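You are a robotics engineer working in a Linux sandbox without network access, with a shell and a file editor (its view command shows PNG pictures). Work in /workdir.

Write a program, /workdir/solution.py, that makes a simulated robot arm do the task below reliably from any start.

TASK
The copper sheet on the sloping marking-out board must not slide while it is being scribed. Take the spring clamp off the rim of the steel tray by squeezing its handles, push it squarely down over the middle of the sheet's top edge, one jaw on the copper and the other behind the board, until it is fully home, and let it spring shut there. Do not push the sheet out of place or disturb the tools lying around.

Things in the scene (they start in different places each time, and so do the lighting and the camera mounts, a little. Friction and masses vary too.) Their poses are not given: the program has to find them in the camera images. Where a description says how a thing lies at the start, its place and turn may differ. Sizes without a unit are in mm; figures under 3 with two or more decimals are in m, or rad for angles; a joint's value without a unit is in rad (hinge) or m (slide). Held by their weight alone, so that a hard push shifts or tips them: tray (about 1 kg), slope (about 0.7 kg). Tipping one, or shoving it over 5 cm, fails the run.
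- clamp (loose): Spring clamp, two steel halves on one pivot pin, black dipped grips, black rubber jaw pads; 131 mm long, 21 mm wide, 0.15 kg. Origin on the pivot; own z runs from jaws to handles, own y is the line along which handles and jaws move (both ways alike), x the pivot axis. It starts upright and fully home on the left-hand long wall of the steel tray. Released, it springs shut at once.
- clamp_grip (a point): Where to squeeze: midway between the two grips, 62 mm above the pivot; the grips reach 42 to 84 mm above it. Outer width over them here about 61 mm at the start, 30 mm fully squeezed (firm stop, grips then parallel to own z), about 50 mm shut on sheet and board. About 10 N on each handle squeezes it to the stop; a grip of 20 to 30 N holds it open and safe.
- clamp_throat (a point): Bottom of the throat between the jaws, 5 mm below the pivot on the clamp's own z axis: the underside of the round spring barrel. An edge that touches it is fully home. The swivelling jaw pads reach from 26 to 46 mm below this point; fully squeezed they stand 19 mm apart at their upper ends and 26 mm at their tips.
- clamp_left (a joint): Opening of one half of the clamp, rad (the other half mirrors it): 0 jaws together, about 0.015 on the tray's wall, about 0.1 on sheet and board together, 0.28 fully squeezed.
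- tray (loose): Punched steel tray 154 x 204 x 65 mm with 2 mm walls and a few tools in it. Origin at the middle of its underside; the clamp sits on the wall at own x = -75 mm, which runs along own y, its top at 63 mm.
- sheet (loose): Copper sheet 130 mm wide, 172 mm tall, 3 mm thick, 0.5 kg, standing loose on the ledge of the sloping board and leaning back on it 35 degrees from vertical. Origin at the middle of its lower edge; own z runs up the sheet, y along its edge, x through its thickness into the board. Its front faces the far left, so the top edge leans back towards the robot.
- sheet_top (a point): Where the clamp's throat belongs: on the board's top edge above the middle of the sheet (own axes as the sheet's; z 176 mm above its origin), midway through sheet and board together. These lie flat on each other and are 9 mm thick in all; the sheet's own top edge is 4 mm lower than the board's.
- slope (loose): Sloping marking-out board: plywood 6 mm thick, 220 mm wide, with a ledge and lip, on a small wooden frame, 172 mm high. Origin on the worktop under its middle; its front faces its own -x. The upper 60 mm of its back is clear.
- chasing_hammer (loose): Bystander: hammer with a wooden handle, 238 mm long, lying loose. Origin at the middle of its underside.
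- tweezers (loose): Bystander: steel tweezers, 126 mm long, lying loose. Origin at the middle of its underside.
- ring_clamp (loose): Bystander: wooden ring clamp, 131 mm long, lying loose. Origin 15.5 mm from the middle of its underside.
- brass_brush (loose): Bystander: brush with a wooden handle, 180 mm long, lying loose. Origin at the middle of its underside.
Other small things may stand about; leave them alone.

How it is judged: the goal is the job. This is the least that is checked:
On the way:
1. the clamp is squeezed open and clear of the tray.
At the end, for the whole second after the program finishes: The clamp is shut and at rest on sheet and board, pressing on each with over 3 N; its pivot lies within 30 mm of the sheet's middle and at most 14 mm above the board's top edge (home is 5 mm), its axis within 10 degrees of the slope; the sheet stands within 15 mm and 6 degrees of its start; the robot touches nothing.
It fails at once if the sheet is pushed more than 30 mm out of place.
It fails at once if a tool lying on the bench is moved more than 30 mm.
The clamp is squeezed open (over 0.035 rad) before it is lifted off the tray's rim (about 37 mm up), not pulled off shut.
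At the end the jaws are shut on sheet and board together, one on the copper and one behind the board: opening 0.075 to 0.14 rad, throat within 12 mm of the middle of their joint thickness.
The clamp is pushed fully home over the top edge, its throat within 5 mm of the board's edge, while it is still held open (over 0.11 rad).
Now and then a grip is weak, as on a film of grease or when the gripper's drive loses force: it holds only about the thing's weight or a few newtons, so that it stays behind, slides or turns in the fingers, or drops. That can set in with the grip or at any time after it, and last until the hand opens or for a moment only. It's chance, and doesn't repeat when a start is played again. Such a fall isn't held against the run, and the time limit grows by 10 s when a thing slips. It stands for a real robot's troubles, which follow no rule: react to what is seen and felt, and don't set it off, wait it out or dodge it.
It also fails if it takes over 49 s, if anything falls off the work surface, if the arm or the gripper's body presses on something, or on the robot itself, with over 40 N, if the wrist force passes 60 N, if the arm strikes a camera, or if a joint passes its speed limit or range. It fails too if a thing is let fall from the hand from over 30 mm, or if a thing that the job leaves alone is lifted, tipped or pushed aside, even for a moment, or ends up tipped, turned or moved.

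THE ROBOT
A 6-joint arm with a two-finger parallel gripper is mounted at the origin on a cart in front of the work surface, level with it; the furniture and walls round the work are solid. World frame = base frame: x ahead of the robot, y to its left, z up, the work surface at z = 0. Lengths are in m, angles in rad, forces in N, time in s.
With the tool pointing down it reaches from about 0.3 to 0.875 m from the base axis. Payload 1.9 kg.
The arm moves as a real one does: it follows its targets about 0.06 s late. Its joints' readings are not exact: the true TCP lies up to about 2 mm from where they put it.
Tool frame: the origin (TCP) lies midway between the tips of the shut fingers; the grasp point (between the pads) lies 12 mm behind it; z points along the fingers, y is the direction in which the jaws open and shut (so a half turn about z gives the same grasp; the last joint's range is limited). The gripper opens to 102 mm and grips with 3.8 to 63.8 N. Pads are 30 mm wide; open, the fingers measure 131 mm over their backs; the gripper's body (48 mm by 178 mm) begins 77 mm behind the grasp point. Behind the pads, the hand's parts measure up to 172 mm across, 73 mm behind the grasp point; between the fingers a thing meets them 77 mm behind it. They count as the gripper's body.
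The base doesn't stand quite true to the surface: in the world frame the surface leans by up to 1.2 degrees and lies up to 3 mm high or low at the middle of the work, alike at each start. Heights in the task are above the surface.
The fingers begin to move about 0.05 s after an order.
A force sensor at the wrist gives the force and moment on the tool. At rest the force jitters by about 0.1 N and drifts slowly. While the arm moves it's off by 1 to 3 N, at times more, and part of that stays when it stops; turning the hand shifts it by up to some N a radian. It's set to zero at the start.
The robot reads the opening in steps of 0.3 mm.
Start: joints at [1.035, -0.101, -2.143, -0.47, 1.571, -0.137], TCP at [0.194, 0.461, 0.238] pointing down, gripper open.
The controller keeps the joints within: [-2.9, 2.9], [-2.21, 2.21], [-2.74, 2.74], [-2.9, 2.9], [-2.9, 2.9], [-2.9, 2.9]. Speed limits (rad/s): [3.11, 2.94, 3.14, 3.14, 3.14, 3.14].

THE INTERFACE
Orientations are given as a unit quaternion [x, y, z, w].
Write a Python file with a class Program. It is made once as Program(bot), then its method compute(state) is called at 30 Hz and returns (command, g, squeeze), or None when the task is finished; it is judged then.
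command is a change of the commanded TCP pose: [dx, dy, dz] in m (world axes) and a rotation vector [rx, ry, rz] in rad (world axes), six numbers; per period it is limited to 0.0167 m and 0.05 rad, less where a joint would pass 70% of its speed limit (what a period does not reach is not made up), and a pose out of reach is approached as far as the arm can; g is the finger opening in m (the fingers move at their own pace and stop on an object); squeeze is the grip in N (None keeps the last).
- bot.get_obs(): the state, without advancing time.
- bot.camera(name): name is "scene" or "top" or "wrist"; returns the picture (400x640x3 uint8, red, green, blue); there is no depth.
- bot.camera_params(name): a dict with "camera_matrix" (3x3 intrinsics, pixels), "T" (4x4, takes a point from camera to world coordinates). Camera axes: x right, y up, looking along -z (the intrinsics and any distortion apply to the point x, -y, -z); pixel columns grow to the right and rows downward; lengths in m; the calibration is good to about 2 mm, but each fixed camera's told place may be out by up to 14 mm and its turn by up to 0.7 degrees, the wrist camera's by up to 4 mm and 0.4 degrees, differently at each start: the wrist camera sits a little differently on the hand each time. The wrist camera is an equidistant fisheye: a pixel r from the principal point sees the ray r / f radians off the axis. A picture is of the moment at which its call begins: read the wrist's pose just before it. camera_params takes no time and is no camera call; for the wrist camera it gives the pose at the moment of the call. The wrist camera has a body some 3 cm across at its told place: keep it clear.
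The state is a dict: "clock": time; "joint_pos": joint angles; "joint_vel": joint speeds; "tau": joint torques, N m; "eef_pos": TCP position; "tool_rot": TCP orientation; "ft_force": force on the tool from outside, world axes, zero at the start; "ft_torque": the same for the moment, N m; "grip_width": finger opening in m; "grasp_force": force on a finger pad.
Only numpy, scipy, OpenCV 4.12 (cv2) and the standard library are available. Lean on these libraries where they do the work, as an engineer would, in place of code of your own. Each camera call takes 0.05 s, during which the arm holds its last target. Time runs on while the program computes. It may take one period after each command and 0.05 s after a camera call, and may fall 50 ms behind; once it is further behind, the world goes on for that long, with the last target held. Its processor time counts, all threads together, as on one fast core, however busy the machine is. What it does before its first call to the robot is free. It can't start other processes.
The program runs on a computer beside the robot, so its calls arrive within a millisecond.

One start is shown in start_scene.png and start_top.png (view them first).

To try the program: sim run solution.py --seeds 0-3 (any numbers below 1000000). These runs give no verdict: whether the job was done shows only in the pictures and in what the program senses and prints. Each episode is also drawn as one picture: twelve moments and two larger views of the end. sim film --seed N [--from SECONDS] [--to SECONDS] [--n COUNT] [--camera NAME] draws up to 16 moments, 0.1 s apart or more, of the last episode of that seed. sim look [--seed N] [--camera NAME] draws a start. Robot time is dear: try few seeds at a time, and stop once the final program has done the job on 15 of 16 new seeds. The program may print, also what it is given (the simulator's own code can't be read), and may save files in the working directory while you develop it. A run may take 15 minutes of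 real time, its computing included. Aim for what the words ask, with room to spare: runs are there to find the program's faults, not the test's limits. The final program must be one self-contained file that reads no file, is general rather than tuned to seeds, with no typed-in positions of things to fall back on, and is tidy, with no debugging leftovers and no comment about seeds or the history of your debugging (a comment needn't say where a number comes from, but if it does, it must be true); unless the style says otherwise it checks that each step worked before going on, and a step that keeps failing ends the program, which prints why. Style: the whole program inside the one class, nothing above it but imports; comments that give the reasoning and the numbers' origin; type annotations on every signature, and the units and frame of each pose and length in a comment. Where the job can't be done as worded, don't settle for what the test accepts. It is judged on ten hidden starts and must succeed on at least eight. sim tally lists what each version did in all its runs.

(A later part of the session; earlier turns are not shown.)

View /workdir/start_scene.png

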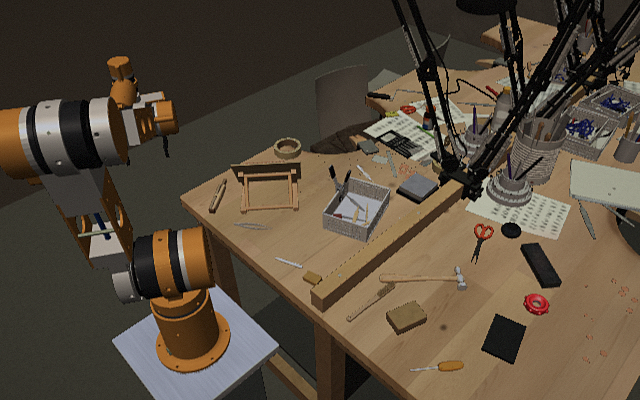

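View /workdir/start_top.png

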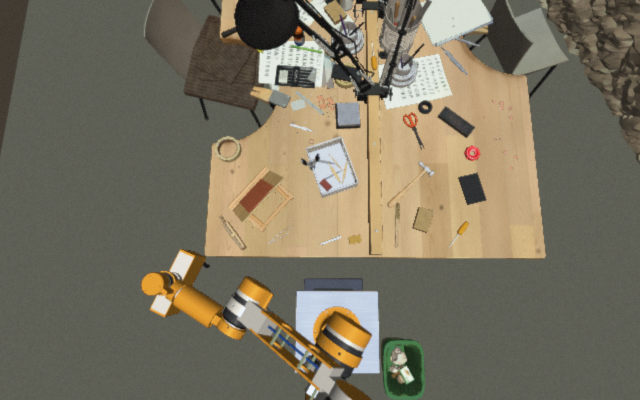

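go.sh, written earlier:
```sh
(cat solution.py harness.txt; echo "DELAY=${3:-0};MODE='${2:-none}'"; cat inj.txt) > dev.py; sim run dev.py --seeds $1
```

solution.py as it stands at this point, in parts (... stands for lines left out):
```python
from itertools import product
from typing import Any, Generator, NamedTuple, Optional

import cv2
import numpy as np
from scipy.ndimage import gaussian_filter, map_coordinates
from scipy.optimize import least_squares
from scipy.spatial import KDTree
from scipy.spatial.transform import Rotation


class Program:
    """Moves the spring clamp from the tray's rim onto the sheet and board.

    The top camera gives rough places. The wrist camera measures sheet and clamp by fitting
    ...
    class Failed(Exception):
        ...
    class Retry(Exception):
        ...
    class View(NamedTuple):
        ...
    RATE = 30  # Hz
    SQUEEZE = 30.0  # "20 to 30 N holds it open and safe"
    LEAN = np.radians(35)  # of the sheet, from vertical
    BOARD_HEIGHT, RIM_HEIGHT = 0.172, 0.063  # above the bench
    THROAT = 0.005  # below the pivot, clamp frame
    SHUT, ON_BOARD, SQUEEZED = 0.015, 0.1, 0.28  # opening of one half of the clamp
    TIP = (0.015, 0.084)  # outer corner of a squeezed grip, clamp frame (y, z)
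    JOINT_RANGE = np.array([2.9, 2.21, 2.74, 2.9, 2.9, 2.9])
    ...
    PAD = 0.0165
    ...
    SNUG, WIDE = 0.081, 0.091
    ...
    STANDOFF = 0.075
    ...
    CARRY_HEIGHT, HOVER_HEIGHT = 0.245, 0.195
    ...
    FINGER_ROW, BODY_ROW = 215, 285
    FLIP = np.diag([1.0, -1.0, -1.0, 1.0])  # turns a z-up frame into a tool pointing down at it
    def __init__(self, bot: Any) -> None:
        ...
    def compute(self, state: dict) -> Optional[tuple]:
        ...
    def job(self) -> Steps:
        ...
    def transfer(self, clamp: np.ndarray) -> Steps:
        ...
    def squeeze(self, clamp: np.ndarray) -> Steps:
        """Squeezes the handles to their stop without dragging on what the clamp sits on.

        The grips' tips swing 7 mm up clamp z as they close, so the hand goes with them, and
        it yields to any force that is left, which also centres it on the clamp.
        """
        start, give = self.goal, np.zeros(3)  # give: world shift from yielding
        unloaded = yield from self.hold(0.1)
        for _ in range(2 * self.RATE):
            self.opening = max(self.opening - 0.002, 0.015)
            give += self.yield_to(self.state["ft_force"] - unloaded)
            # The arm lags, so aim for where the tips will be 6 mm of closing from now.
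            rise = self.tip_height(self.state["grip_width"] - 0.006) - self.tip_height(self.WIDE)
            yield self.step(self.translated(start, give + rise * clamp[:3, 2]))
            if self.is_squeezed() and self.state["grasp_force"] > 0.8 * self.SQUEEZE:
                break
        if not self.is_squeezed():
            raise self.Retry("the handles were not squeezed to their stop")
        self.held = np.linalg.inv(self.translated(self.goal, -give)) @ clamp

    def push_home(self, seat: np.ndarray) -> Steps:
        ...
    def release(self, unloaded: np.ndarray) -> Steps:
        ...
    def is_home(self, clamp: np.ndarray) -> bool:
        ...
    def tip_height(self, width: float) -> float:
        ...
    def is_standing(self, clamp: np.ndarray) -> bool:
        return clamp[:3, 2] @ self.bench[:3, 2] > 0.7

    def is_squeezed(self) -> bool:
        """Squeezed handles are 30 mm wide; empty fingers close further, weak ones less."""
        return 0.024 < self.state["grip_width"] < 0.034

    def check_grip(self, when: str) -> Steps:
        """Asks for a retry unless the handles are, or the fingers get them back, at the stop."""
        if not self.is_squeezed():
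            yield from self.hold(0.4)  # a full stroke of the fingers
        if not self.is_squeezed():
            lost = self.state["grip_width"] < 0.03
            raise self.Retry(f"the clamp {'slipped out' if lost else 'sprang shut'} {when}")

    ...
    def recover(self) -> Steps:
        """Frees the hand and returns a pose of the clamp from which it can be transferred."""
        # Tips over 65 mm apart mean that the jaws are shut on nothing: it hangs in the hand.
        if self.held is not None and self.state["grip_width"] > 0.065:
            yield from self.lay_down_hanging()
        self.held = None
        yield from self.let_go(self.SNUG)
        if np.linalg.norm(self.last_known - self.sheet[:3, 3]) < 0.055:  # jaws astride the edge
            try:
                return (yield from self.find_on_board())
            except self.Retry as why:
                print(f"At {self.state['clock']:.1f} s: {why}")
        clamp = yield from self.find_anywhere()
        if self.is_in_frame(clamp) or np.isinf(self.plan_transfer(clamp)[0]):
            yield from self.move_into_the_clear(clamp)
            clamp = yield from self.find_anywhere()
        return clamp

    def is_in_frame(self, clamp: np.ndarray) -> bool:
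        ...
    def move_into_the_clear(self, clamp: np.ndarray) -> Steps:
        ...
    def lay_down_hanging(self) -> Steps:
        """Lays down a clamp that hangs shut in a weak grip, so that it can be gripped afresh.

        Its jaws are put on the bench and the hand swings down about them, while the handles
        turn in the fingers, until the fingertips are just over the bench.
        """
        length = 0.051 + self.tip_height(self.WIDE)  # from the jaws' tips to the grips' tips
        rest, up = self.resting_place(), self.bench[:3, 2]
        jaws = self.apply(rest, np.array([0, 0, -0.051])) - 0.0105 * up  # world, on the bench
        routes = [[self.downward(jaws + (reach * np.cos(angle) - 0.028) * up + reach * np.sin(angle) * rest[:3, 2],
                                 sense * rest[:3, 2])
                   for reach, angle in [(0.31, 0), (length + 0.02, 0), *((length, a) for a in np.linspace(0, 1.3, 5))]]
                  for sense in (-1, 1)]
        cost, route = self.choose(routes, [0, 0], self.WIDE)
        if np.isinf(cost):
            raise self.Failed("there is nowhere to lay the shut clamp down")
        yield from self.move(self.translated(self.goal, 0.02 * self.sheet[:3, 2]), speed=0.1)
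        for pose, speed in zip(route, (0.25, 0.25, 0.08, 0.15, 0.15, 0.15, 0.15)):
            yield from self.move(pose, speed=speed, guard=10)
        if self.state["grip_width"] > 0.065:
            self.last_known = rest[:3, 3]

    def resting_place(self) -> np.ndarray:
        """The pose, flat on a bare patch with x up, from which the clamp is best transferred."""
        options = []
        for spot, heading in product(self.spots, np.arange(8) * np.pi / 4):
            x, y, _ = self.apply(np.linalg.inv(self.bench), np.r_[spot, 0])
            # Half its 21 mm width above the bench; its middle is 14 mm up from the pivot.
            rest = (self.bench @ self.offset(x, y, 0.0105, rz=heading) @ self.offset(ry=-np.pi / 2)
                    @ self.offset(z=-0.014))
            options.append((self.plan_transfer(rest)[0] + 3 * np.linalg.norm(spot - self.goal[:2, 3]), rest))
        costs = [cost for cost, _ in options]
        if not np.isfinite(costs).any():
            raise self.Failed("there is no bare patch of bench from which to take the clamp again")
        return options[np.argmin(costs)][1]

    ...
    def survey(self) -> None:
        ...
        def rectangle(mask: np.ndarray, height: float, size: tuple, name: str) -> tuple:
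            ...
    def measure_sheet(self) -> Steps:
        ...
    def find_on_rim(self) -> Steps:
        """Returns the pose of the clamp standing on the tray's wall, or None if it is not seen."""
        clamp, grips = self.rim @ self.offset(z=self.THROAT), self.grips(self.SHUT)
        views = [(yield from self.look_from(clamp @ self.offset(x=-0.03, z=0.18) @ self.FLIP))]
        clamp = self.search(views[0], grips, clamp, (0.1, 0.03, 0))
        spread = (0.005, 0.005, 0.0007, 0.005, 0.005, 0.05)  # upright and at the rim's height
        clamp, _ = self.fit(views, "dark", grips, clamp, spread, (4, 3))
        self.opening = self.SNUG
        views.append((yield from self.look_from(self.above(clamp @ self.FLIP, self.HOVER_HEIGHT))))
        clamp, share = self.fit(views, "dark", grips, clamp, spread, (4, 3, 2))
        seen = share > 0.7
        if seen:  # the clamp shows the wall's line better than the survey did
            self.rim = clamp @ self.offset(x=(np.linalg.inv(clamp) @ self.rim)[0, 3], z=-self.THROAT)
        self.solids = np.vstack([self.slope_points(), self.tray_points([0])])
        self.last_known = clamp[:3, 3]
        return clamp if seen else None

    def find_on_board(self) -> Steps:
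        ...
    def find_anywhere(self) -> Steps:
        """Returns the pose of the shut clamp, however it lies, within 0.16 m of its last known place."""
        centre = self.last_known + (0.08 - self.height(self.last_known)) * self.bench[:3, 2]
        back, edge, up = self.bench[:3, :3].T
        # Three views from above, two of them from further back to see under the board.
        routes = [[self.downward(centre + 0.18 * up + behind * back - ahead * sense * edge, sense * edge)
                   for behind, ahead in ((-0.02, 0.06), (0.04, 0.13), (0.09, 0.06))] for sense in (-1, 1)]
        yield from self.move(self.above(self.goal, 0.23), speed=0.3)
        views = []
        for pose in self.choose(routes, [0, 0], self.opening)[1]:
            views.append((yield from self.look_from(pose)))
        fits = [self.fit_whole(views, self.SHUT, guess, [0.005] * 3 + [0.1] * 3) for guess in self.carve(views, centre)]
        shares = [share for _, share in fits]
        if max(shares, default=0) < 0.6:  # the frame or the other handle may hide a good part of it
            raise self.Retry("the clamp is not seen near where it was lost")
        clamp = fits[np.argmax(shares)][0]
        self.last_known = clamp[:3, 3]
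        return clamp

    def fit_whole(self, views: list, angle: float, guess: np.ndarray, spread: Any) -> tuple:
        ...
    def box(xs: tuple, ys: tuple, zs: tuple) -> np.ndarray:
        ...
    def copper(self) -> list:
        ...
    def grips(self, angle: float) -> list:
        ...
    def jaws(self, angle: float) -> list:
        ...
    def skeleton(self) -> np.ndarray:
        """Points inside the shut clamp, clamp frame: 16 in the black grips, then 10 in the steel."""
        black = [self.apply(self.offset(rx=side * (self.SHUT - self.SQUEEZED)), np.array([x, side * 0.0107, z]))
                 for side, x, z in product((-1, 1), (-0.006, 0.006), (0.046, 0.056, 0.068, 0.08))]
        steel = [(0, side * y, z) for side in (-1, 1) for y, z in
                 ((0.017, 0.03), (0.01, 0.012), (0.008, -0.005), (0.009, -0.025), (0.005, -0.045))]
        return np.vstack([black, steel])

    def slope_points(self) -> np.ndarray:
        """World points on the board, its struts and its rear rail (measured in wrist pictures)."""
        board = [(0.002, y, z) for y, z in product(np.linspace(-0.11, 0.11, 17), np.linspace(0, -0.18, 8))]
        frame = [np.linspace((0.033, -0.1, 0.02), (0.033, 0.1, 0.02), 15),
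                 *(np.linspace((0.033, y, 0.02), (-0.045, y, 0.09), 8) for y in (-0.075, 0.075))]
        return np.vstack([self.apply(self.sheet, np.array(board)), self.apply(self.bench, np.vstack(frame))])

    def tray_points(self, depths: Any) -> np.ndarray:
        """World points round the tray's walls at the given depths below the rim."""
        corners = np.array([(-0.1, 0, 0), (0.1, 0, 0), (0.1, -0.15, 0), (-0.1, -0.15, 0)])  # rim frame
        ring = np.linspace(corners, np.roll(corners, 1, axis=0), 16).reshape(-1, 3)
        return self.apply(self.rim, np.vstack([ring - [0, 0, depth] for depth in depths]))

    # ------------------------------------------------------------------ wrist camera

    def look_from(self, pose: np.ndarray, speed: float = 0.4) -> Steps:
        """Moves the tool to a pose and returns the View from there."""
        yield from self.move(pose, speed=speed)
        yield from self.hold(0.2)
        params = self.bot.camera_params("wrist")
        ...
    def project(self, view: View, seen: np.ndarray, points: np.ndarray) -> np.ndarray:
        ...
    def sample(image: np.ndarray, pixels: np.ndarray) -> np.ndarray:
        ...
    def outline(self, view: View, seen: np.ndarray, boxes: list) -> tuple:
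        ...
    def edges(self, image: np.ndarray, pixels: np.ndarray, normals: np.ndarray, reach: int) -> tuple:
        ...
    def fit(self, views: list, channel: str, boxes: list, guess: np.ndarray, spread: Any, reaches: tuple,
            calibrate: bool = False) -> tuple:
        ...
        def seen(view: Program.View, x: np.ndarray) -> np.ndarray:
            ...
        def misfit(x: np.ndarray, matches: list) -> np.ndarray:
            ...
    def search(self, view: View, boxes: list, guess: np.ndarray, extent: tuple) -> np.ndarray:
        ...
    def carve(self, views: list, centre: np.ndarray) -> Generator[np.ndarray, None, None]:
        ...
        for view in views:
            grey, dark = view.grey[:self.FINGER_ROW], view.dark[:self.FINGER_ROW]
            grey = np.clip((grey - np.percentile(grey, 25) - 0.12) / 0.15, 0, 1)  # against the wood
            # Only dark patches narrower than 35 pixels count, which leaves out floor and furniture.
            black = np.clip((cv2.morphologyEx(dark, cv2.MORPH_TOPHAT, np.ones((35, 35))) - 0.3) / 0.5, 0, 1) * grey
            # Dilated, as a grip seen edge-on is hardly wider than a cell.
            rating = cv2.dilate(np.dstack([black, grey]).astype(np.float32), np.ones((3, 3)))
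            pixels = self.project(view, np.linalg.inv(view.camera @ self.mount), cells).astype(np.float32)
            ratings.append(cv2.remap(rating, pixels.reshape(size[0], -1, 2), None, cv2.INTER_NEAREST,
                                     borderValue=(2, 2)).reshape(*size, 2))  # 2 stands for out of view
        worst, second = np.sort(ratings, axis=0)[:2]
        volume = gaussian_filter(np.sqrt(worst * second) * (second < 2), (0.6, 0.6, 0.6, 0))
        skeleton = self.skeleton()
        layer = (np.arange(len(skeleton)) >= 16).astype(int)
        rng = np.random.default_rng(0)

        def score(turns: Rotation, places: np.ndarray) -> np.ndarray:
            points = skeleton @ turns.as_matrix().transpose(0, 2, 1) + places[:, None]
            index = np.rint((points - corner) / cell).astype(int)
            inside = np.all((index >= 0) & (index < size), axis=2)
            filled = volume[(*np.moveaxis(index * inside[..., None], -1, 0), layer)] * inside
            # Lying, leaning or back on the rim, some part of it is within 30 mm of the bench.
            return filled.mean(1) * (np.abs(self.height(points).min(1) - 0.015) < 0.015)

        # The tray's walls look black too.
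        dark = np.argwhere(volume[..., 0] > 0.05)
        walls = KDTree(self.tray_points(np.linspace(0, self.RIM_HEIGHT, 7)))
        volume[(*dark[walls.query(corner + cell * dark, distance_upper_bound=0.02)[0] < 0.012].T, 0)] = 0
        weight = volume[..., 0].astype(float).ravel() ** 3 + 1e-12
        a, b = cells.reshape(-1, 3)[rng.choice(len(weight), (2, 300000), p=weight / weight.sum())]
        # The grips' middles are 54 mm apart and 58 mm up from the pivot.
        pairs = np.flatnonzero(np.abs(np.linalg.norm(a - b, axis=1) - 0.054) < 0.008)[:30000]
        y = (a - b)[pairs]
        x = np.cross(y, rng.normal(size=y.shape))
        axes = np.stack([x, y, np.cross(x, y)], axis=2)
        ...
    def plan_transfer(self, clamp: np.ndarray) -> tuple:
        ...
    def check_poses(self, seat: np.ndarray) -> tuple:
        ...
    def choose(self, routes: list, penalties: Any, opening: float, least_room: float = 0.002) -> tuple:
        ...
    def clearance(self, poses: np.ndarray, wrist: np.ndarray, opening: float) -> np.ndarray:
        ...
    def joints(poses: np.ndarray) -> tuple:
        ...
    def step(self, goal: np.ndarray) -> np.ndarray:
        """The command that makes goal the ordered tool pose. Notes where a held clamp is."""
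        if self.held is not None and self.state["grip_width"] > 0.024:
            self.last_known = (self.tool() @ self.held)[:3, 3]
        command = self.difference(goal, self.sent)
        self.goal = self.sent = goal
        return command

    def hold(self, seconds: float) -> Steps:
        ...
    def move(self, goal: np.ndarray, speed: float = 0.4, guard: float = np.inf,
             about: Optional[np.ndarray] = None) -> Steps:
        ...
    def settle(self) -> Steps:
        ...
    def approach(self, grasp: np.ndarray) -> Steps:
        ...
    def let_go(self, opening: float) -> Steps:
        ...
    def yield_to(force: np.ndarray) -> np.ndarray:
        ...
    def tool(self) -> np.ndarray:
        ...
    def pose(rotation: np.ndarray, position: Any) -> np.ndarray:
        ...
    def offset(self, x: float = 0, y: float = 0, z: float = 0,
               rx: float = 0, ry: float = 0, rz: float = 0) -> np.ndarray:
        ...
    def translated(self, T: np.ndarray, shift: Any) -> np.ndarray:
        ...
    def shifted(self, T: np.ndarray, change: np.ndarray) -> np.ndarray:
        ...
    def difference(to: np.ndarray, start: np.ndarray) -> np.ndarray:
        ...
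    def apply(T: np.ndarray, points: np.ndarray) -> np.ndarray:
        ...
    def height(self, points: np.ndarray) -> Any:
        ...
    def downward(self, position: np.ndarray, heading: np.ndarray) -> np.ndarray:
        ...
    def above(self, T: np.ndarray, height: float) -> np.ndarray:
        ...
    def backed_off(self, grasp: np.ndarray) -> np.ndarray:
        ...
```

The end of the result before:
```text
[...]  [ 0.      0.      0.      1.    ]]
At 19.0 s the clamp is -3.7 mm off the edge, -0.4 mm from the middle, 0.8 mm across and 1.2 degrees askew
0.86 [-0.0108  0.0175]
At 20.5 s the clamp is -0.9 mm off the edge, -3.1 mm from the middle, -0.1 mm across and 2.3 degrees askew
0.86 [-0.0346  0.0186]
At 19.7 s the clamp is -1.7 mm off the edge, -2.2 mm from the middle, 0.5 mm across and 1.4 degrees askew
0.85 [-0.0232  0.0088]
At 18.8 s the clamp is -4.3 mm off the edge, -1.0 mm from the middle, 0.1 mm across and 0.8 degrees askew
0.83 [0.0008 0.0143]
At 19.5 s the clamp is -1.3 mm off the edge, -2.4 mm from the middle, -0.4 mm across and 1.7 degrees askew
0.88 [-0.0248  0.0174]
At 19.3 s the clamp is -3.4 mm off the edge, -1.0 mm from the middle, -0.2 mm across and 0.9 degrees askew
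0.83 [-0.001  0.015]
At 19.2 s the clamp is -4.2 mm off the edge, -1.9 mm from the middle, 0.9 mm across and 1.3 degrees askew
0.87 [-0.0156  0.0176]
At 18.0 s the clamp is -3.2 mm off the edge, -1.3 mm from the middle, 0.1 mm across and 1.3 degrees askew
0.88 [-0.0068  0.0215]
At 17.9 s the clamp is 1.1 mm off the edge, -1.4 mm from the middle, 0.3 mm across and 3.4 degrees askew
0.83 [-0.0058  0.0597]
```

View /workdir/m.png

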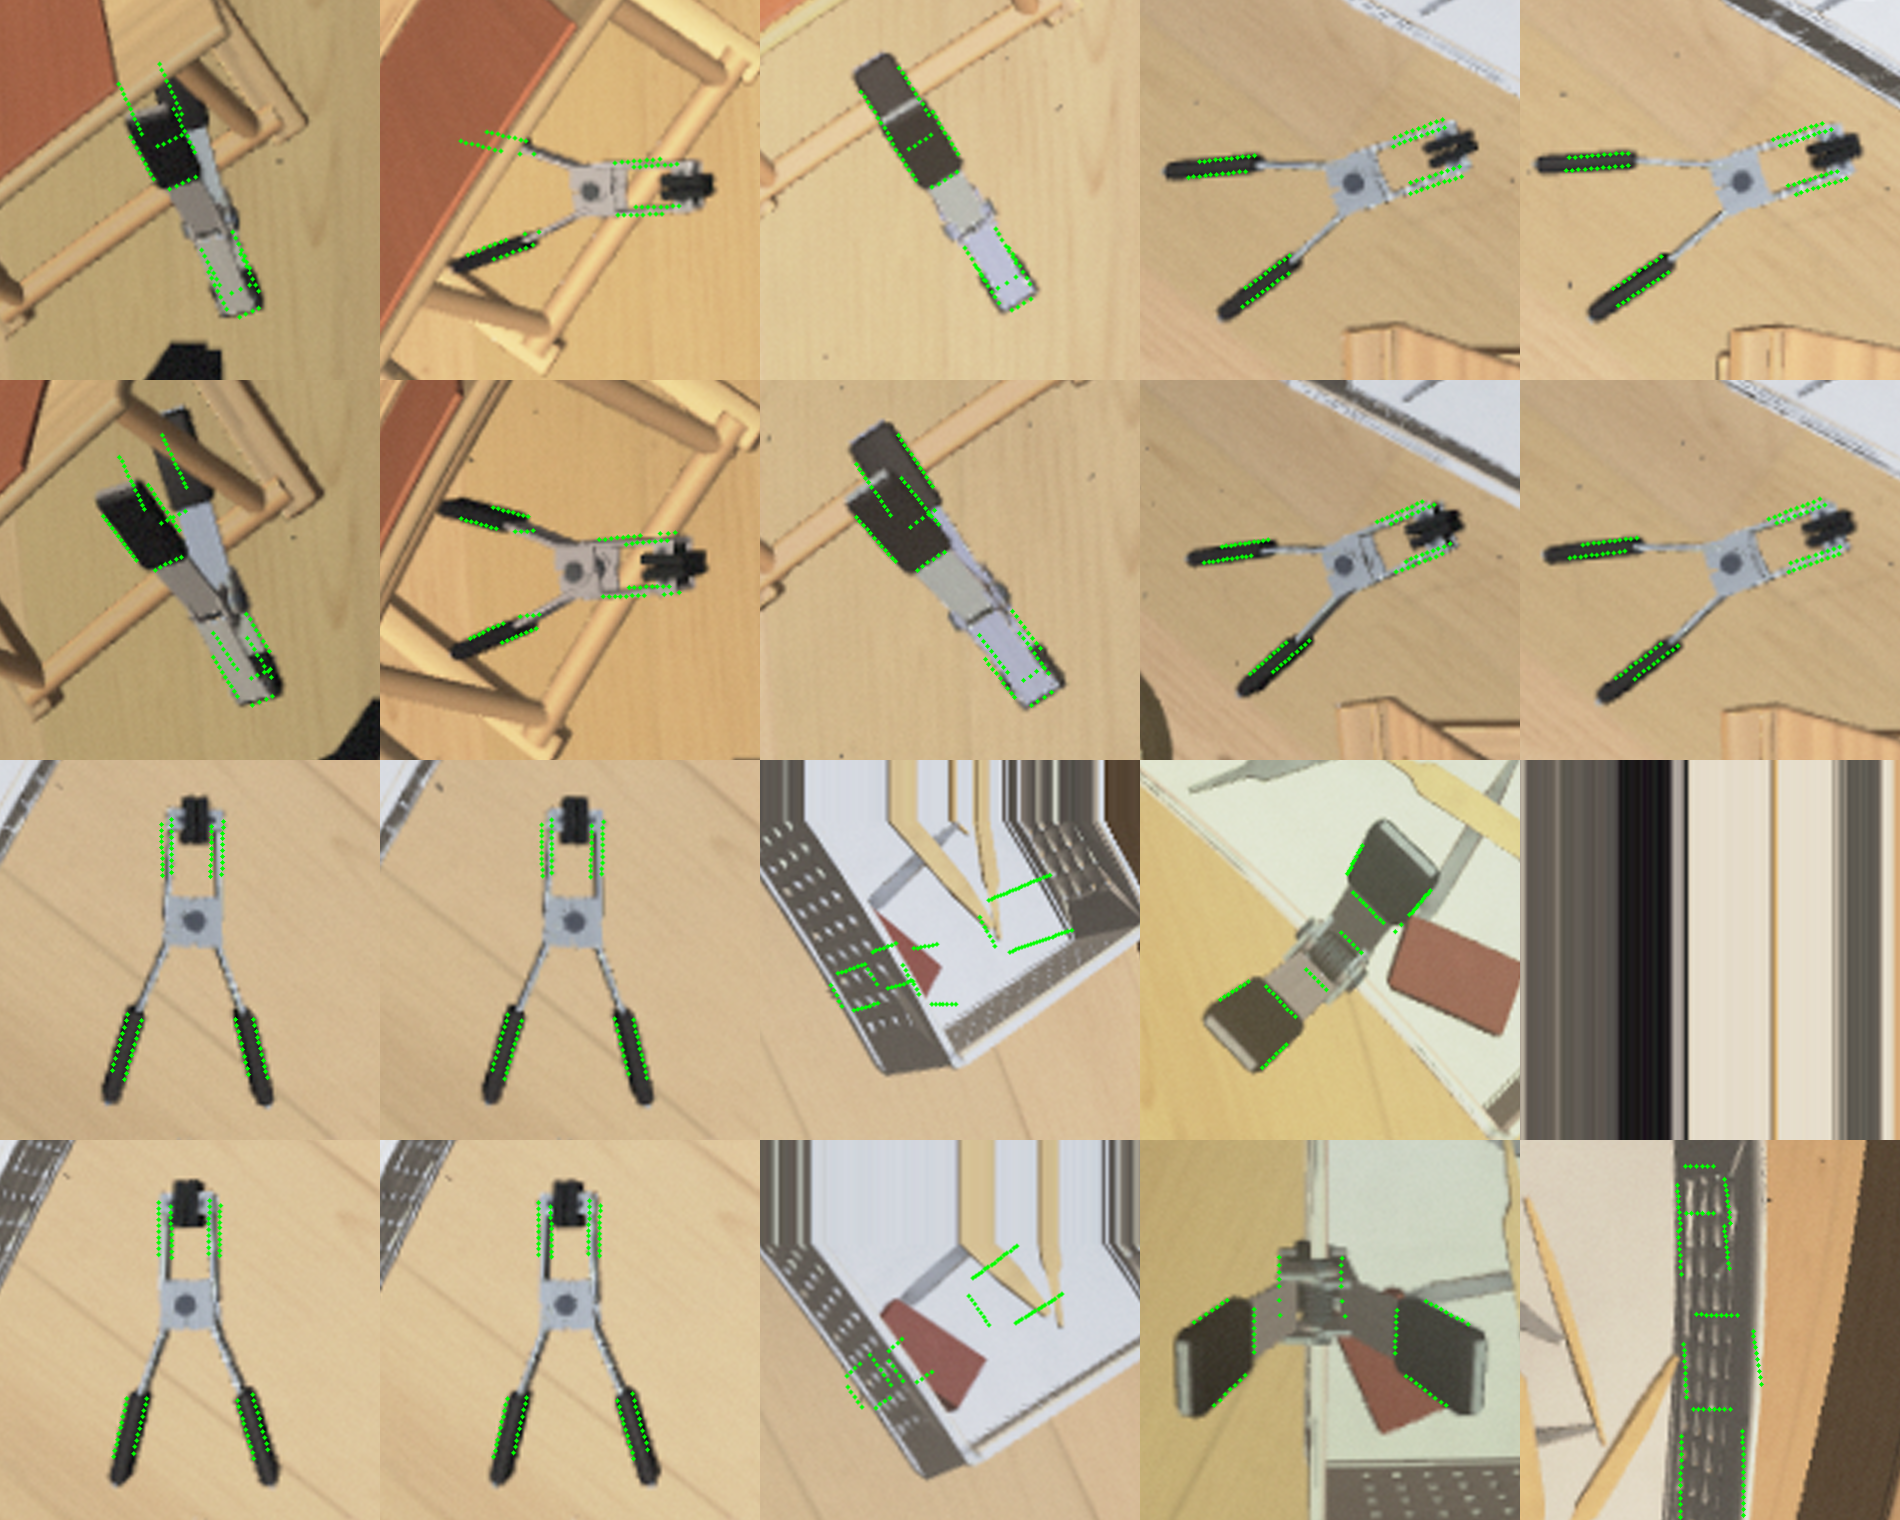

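```bash
cd /workdir; python3 - <<'E'
s=open('solution.py').read()
def rep(a,b,n=1):
    global s
    assert s.count(a)==n,(a,s.count(a))
    s=s.replace(a,b)
a=s.index("        # The tray's walls look black too.");b=s.index("        weight = volume[")
s=s[:a]+s[b:]
rep("from scipy.spatial import KDTree\n","")
rep("""            pixels = self.project(view, np.linalg.inv(view.camera @ self.mount), cells).astype(np.float32)
""","""            # A rating of 2 means no opinion: outside the picture, where the board hides things,
            # and on the tray's walls, which look black too.
            seen = np.linalg.inv(view.camera @ self.mount)
            for surface in (self.board_points(), *self.wall_points((0, self.RIM_HEIGHT))):
                hull = cv2.convexHull(np.rint(self.project(view, seen, surface)).astype(np.int32))
                cv2.polylines(cv2.fillConvexPoly(rating, hull, (2, 2)), [hull], True, (2, 2), 9)
            pixels = self.project(view, seen, cells).astype(np.float32)
""")
rep("  # 2 stands for out of view","")
a=s.index("    def slope_points");b=s.index("    # ------------------------------------------------------------------ wrist camera")
s=s[:a]+'''    def board_points(self) -> np.ndarray:
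        """World points all over the board, taken as centred on the sheet."""
        return self.apply(self.sheet, np.array(list(product([0.002], np.linspace(-0.11, 0.11, 17), np.linspace(0, -0.18, 8)))))

    def frame_points(self) -> np.ndarray:
        """World points on the rear rail and the two struts of the slope, as measured in wrist pictures."""
        bars = [np.linspace((0.033, -0.1, 0.02), (0.033, 0.1, 0.02), 15),  # bench frame
                *(np.linspace((0.033, y, 0.02), (-0.045, y, 0.09), 8) for y in (-0.075, 0.075))]
        return self.apply(self.bench, np.vstack(bars))

    def wall_points(self, depths: tuple) -> np.ndarray:
        """For each of the tray's four walls, world points along it at the given depths below the rim."""
        corners = np.array([(-0.1, 0, 0), (0.1, 0, 0), (0.1, -0.15, 0), (-0.1, -0.15, 0)])  # rim frame
        tops = np.linspace(corners, np.roll(corners, 1, axis=0), 16, axis=1)
        return self.apply(self.rim, np.hstack([tops - [0, 0, depth] for depth in depths]))

'''+s[b:]
rep("np.vstack([self.slope_points(), self.tray_points([0])])","np.vstack([self.board_points(), self.frame_points(), *self.wall_points((0,))])")
# hanging clamp: only when truly felt, and every move guarded
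rep("""        # Tips over 65 mm apart mean that the jaws are shut on nothing: it hangs in the hand.
        if self.held is not None and self.state["grip_width"] > 0.065:
""","""        if self.held is not None and self.is_hanging():
""")
rep('''    def check_grip(self''','''    def is_hanging(self) -> bool:
        """The grips' tips are 73 mm apart with the jaws shut on nothing, 59 mm on the board."""
        return 0.065 < self.state["grip_width"] < 0.076

    def check_grip(self''')
a=s.index("        yield from self.move(self.translated(self.goal, 0.02 * self.sheet");b=s.index("    def resting_place")
s=s[:a]+'''        clear = self.translated(self.goal, 0.03 * self.sheet[:3, 2])  # off the edge, if it was close
        for pose, speed in zip([clear, *route], (0.1, 0.25, 0.25, 0.08, 0.15, 0.15, 0.15, 0.15)):
            if not (yield from self.move(pose, speed=speed, guard=7)):
                raise self.Failed("the shut clamp met something while it was being laid down")
            if not self.is_hanging():  # it has dropped, or the fingers have squeezed it again
                break
        if self.is_squeezed():
            ...

'''+s[b:]
open('solution.py','w').write(s)
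E
python3 t13.py | head -10
```

```text
d/r_21857770.pkl [0.4928 0.254 ] 0.0311 [-0.02  0.92  0.39] [0.66, 0.67, 0.7] 1.05 True
d/r_21862060.pkl [0.4884 0.3015] 0.0244 [-0.94  0.06 -0.34] [0.87, 0.87, 0.71] 0.96 True
d/r_21866355.pkl [0.4647 0.2722] 0.0332 [-0.01 -0.92  0.39] [0.41, 0.75, 0.75] 1.07 True
d/r_21979380.pkl [0.64   0.2762] 0.0085 [-0.99  0.08  0.1 ] [0.85, 0.29, 0.53] 1.01 False
d/r_21979380.pkl [0.6407 0.2765] 0.0117 [ 0.99 -0.07  0.09] [0.87, 0.29, 0.31] 0.98 False
d/r_21979380.pkl [0.4369 0.0801] 0.0106 [1.   0.02 0.07] [0.94, 0.46, 0.33] 1.0 False
d/r_21979380.pkl [0.4369 0.08  ] 0.011 [1.   0.02 0.06] [0.93, 0.46, 0.33] 0.99 False
d/r_21996606.pkl [0.5066 0.2631] 0.0332 [-0.01 -0.93  0.38] [0.14, 0.63, 0.45] 0.98 True
d/r_21798540.pkl [0.5719 0.1177] 0.0693 [-0.01 -0.01  1.  ] [0.6, 0.47, 0.85] 1.11 False
d/r_21816173.pkl the clamp is not seen near where it was lost [0.29, 0.47, 0.45]
```

```bash
cd /workdir; python3 - <<'E'
s=open('solution.py').read()
def rep(a,b,n=1):
    global s
    assert s.count(a)==n,(a,s.count(a))
    s=s.replace(a,b)
rep("""            if not self.is_hanging():  # it has dropped, or the fingers have squeezed it again
                break
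        if self.is_squeezed():
            ...
""","""            if not self.feels_something():
                return
        self.last_known = rest[:3, 3]
""")
rep("""        clear = self.translated(self.goal, 0.03""","""        self.opening = 0.06  # should the drive come back, the grip stays light enough to turn in
        clear = self.translated(self.goal, 0.03""")
rep('''    def is_hanging(self) -> bool:
        """The grips' tips are 73 mm apart with the jaws shut on nothing, 59 mm on the board."""
        return 0.065 < self.state["grip_width"] < 0.076
''','''    def feels_something(self) -> bool:
        return self.state["grasp_force"] > 0.3
''')
rep("""        if self.held is not None and self.is_hanging():
""","""        # The grips' tips are 73 mm apart with the jaws shut on nothing, 59 mm on the board.
        if self.held is not None and self.feels_something() and self.state["grip_width"] > 0.065:
""")
rep("""self.held is not None and self.state["grip_width"] > 0.024:""","""self.held is not None and self.feels_something():""")
rep("""        self.held = np.linalg.inv(self.translated""","""        self.opening = 0.015  # well inside the handles, so that losing them shows in the width
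        self.held = np.linalg.inv(self.translated""")
rep("""< 0.6:  # the frame or the other handle may hide a good part of it
""","""< 0.55:  # the frame or the other handle may hide a good part of it
            self.last_known = centre + 0.1 * back  # look further from the board next time
""")
open('solution.py','w').write(s)
E
sed -i 's/t>s._t+0.3$/t>s._t+0.8/' inj.txt; bash go.sh 9 drop 2.0; bash go.sh 10 weak 1.5;  bash go.sh 12 weak 3.9; bash go.sh 13 drop 0.0
```

```text
seed 9: stopped at 49.00 s: out of time (49.0 s, 1.37 s of it while the program computed)
  peaks (forces smoothed over 0.04 s; joint_speed as a share of its limit): {'wrist_N': 21.45, 'joint_speed': 0.59}
  printed:
    /workdir/d/r_22026491.pkl
      3.8 choose 5 cost 0.27 pen 0
      6.9 choose 28 cost 0.63 pen 0
    At 12.8 s: the clamp slipped out on the way to the board
      13.1 choose 2 cost 0.34 pen 0
      15.2 fit dark [0.4524 0.2619 0.0268] [ 0.84 -0.5  -0.2 ] 0.16
      15.2 fit dark [0.5067 0.2633 0.0291] [-0.01  0.93  0.37] 0.63
      15.2 fit dark [0.5436 0.3253 0.0243] [0.02 0.7  0.71] 0.44
      rest [0.4031 0.1046 0.0086] [-0.2775  0.9605 -0.0207]
      15.2 choose 72 cost 1.23 pen 0.125
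      26.4 choose 2 cost 0.40 pen 0
      28.8 fit dark [0.4168 0.1047 0.007 ] [ 1.   -0.05  0.06] 0.87
      28.8 fit dark [ 0.4053  0.1139 -0.024 ] [ 0.02 -0.87  0.5 ] 0.41
      28.8 fit dark [0.4561 0.0568 0.0501] [ 0.54  0.7  -0.46] 0.38
      28.8 choose 16 cost 2.66 pen 1.0
      43.6 fit red [0.5332 0.3164 0.1687] [-0.56  0.02  0.83] 0.54
      43.6 fit dark [0.5191 0.324  0.1612] [-0.09  0.57  0.82] 0.47
    At 43.6 s: the clamp is not seen shut on the board
      43.6 choose 2 cost 0.58 pen 0
    At 46.8 s: the clamp is not seen near where it was lost
      46.8 choose 2 cost 0.12 pen 0
      48.6 fit dark [ 0.502  -0.01    0.0232] [-0.98 -0.11 -0.15] 0.23
      48.6 fit dark [0.4782 0.0987 0.0414] [ 0.09 -0.85  0.51] 0.19
    At 48.6 s: the clamp is not seen near where it was lost
    Stopped at 48.6 s: the clamp is still not home after four tries
seed 9 drawn, picture: /workdir/pics/film_21_9.png
1 run
seed 10: ran (17.17 s)
  peaks (forces smoothed over 0.04 s; joint_speed as a share of its limit): {'wrist_N': 5.11, 'joint_speed': 0.53}
  printed:
    /workdir/d/r_22038623.pkl
      3.7 choose 5 cost 0.24 pen 0
      7.2 choose 28 cost 0.69 pen 0
    At 12.7 s: the clamp sprang shut on the way to the board
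      rest [0.5257 0.1644 0.009 ] [-0.59    0.8071 -0.0191]
      12.7 choose 2 cost 0.57 pen 0
    Stopped at 15.9 s: the shut clamp met something while it was being laid down
seed 10 drawn, picture: /workdir/pics/film_22_10.png
1 run
seed 12: ran (25.75 s, 0.05 s of it while the program computed)
  peaks (forces smoothed over 0.04 s; joint_speed as a share of its limit): {'wrist_N': 5.9, 'joint_speed': 0.49}
  printed:
    /workdir/d/r_22043163.pkl
      4.0 choose 5 cost 0.26 pen 0
      7.4 choose 28 cost 0.68 pen 0
    At 14.2 s: the clamp sprang shut while it was pushed on
      15.7 fit red [0.5515 0.2308 0.169 ] [-0.57  0.02  0.82] 0.93
      15.7 fit dark [0.5367 0.2194 0.1944] [0.02 0.55 0.83] 0.86
      15.7 choose 28 cost 0.38 pen 0
      24.4 fit red [0.5524 0.2312 0.1691] [-0.57  0.02  0.82] 0.87
      24.4 fit dark [0.5495 0.229  0.1721] [0.02 0.56 0.83] 0.9
    At 24.4 s the clamp is -1.0 mm off the edge, 0.5 mm from the middle, 0.2 mm across and 0.4 degrees askew
seed 12 drawn, picture: /workdir/pics/film_23_12.png
1 run
seed 13: ran (36.99 s, 1.68 s of it while the program computed)
  peaks (forces smoothed over 0.04 s; joint_speed as a share of its limit): {'wrist_N': 5.21, 'joint_speed': 0.51}
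  printed:
    /workdir/d/r_22048957.pkl
      4.1 choose 5 cost 0.27 pen 0
      7.4 choose 28 cost 0.65 pen 0
    At 11.2 s: the clamp slipped out while it was lifted
      11.5 choose 2 cost 0.26 pen 0
      14.0 fit dark [0.5352 0.0728 0.0954] [ 0.4  -0.37  0.84] 0.36
      14.0 fit dark [0.5365 0.0365 0.0725] [ 0.12 -0.66  0.74] 0.45
      14.0 fit dark [0.5266 0.0723 0.1074] [-0.3   0.4   0.87] 0.37
    At 14.0 s: the clamp is not seen near where it was lost
      14.0 choose 2 cost 0.14 pen 0
      16.3 fit dark [0.5092 0.0324 0.0529] [-0.1  -0.76  0.64] 0.23
      16.3 fit dark [0.5493 0.0501 0.087 ] [ 0.22 -0.8   0.56] 0.26
      16.3 fit dark [0.5198 0.0754 0.0892] [-0.02  0.22  0.98] 0.57
      16.3 choose 28 cost 0.92 pen 0
      16.3 choose 28 cost 0.92 pen 0
    At 21.1 s: the handles were not squeezed to their stop
      21.8 choose 2 cost 0.25 pen 0
      24.3 fit dark [0.533  0.0824 0.0831] [-0.23  0.16  0.96] 0.47
      24.3 fit dark [0.5489 0.0533 0.0858] [-0.2   0.72  0.67] 0.25
      24.3 fit dark [0.5189 0.0872 0.0908] [0.01 0.04 1.  ] 0.85
      24.3 choose 28 cost 0.81 pen 0
      24.3 choose 28 cost 0.81 pen 0
      35.6 fit red [0.5839 0.2469 0.1694] [-0.57  0.02  0.82] 0.87
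      35.6 fit dark [0.5821 0.2457 0.1706] [0.02 0.56 0.83] 0.91
    At 35.6 s the clamp is -2.0 mm off the edge, 0.5 mm from the middle, 0.4 mm across and 0.8 degrees askew
seed 13 drawn, picture: /workdir/pics/film_24_13.png
1 run
```

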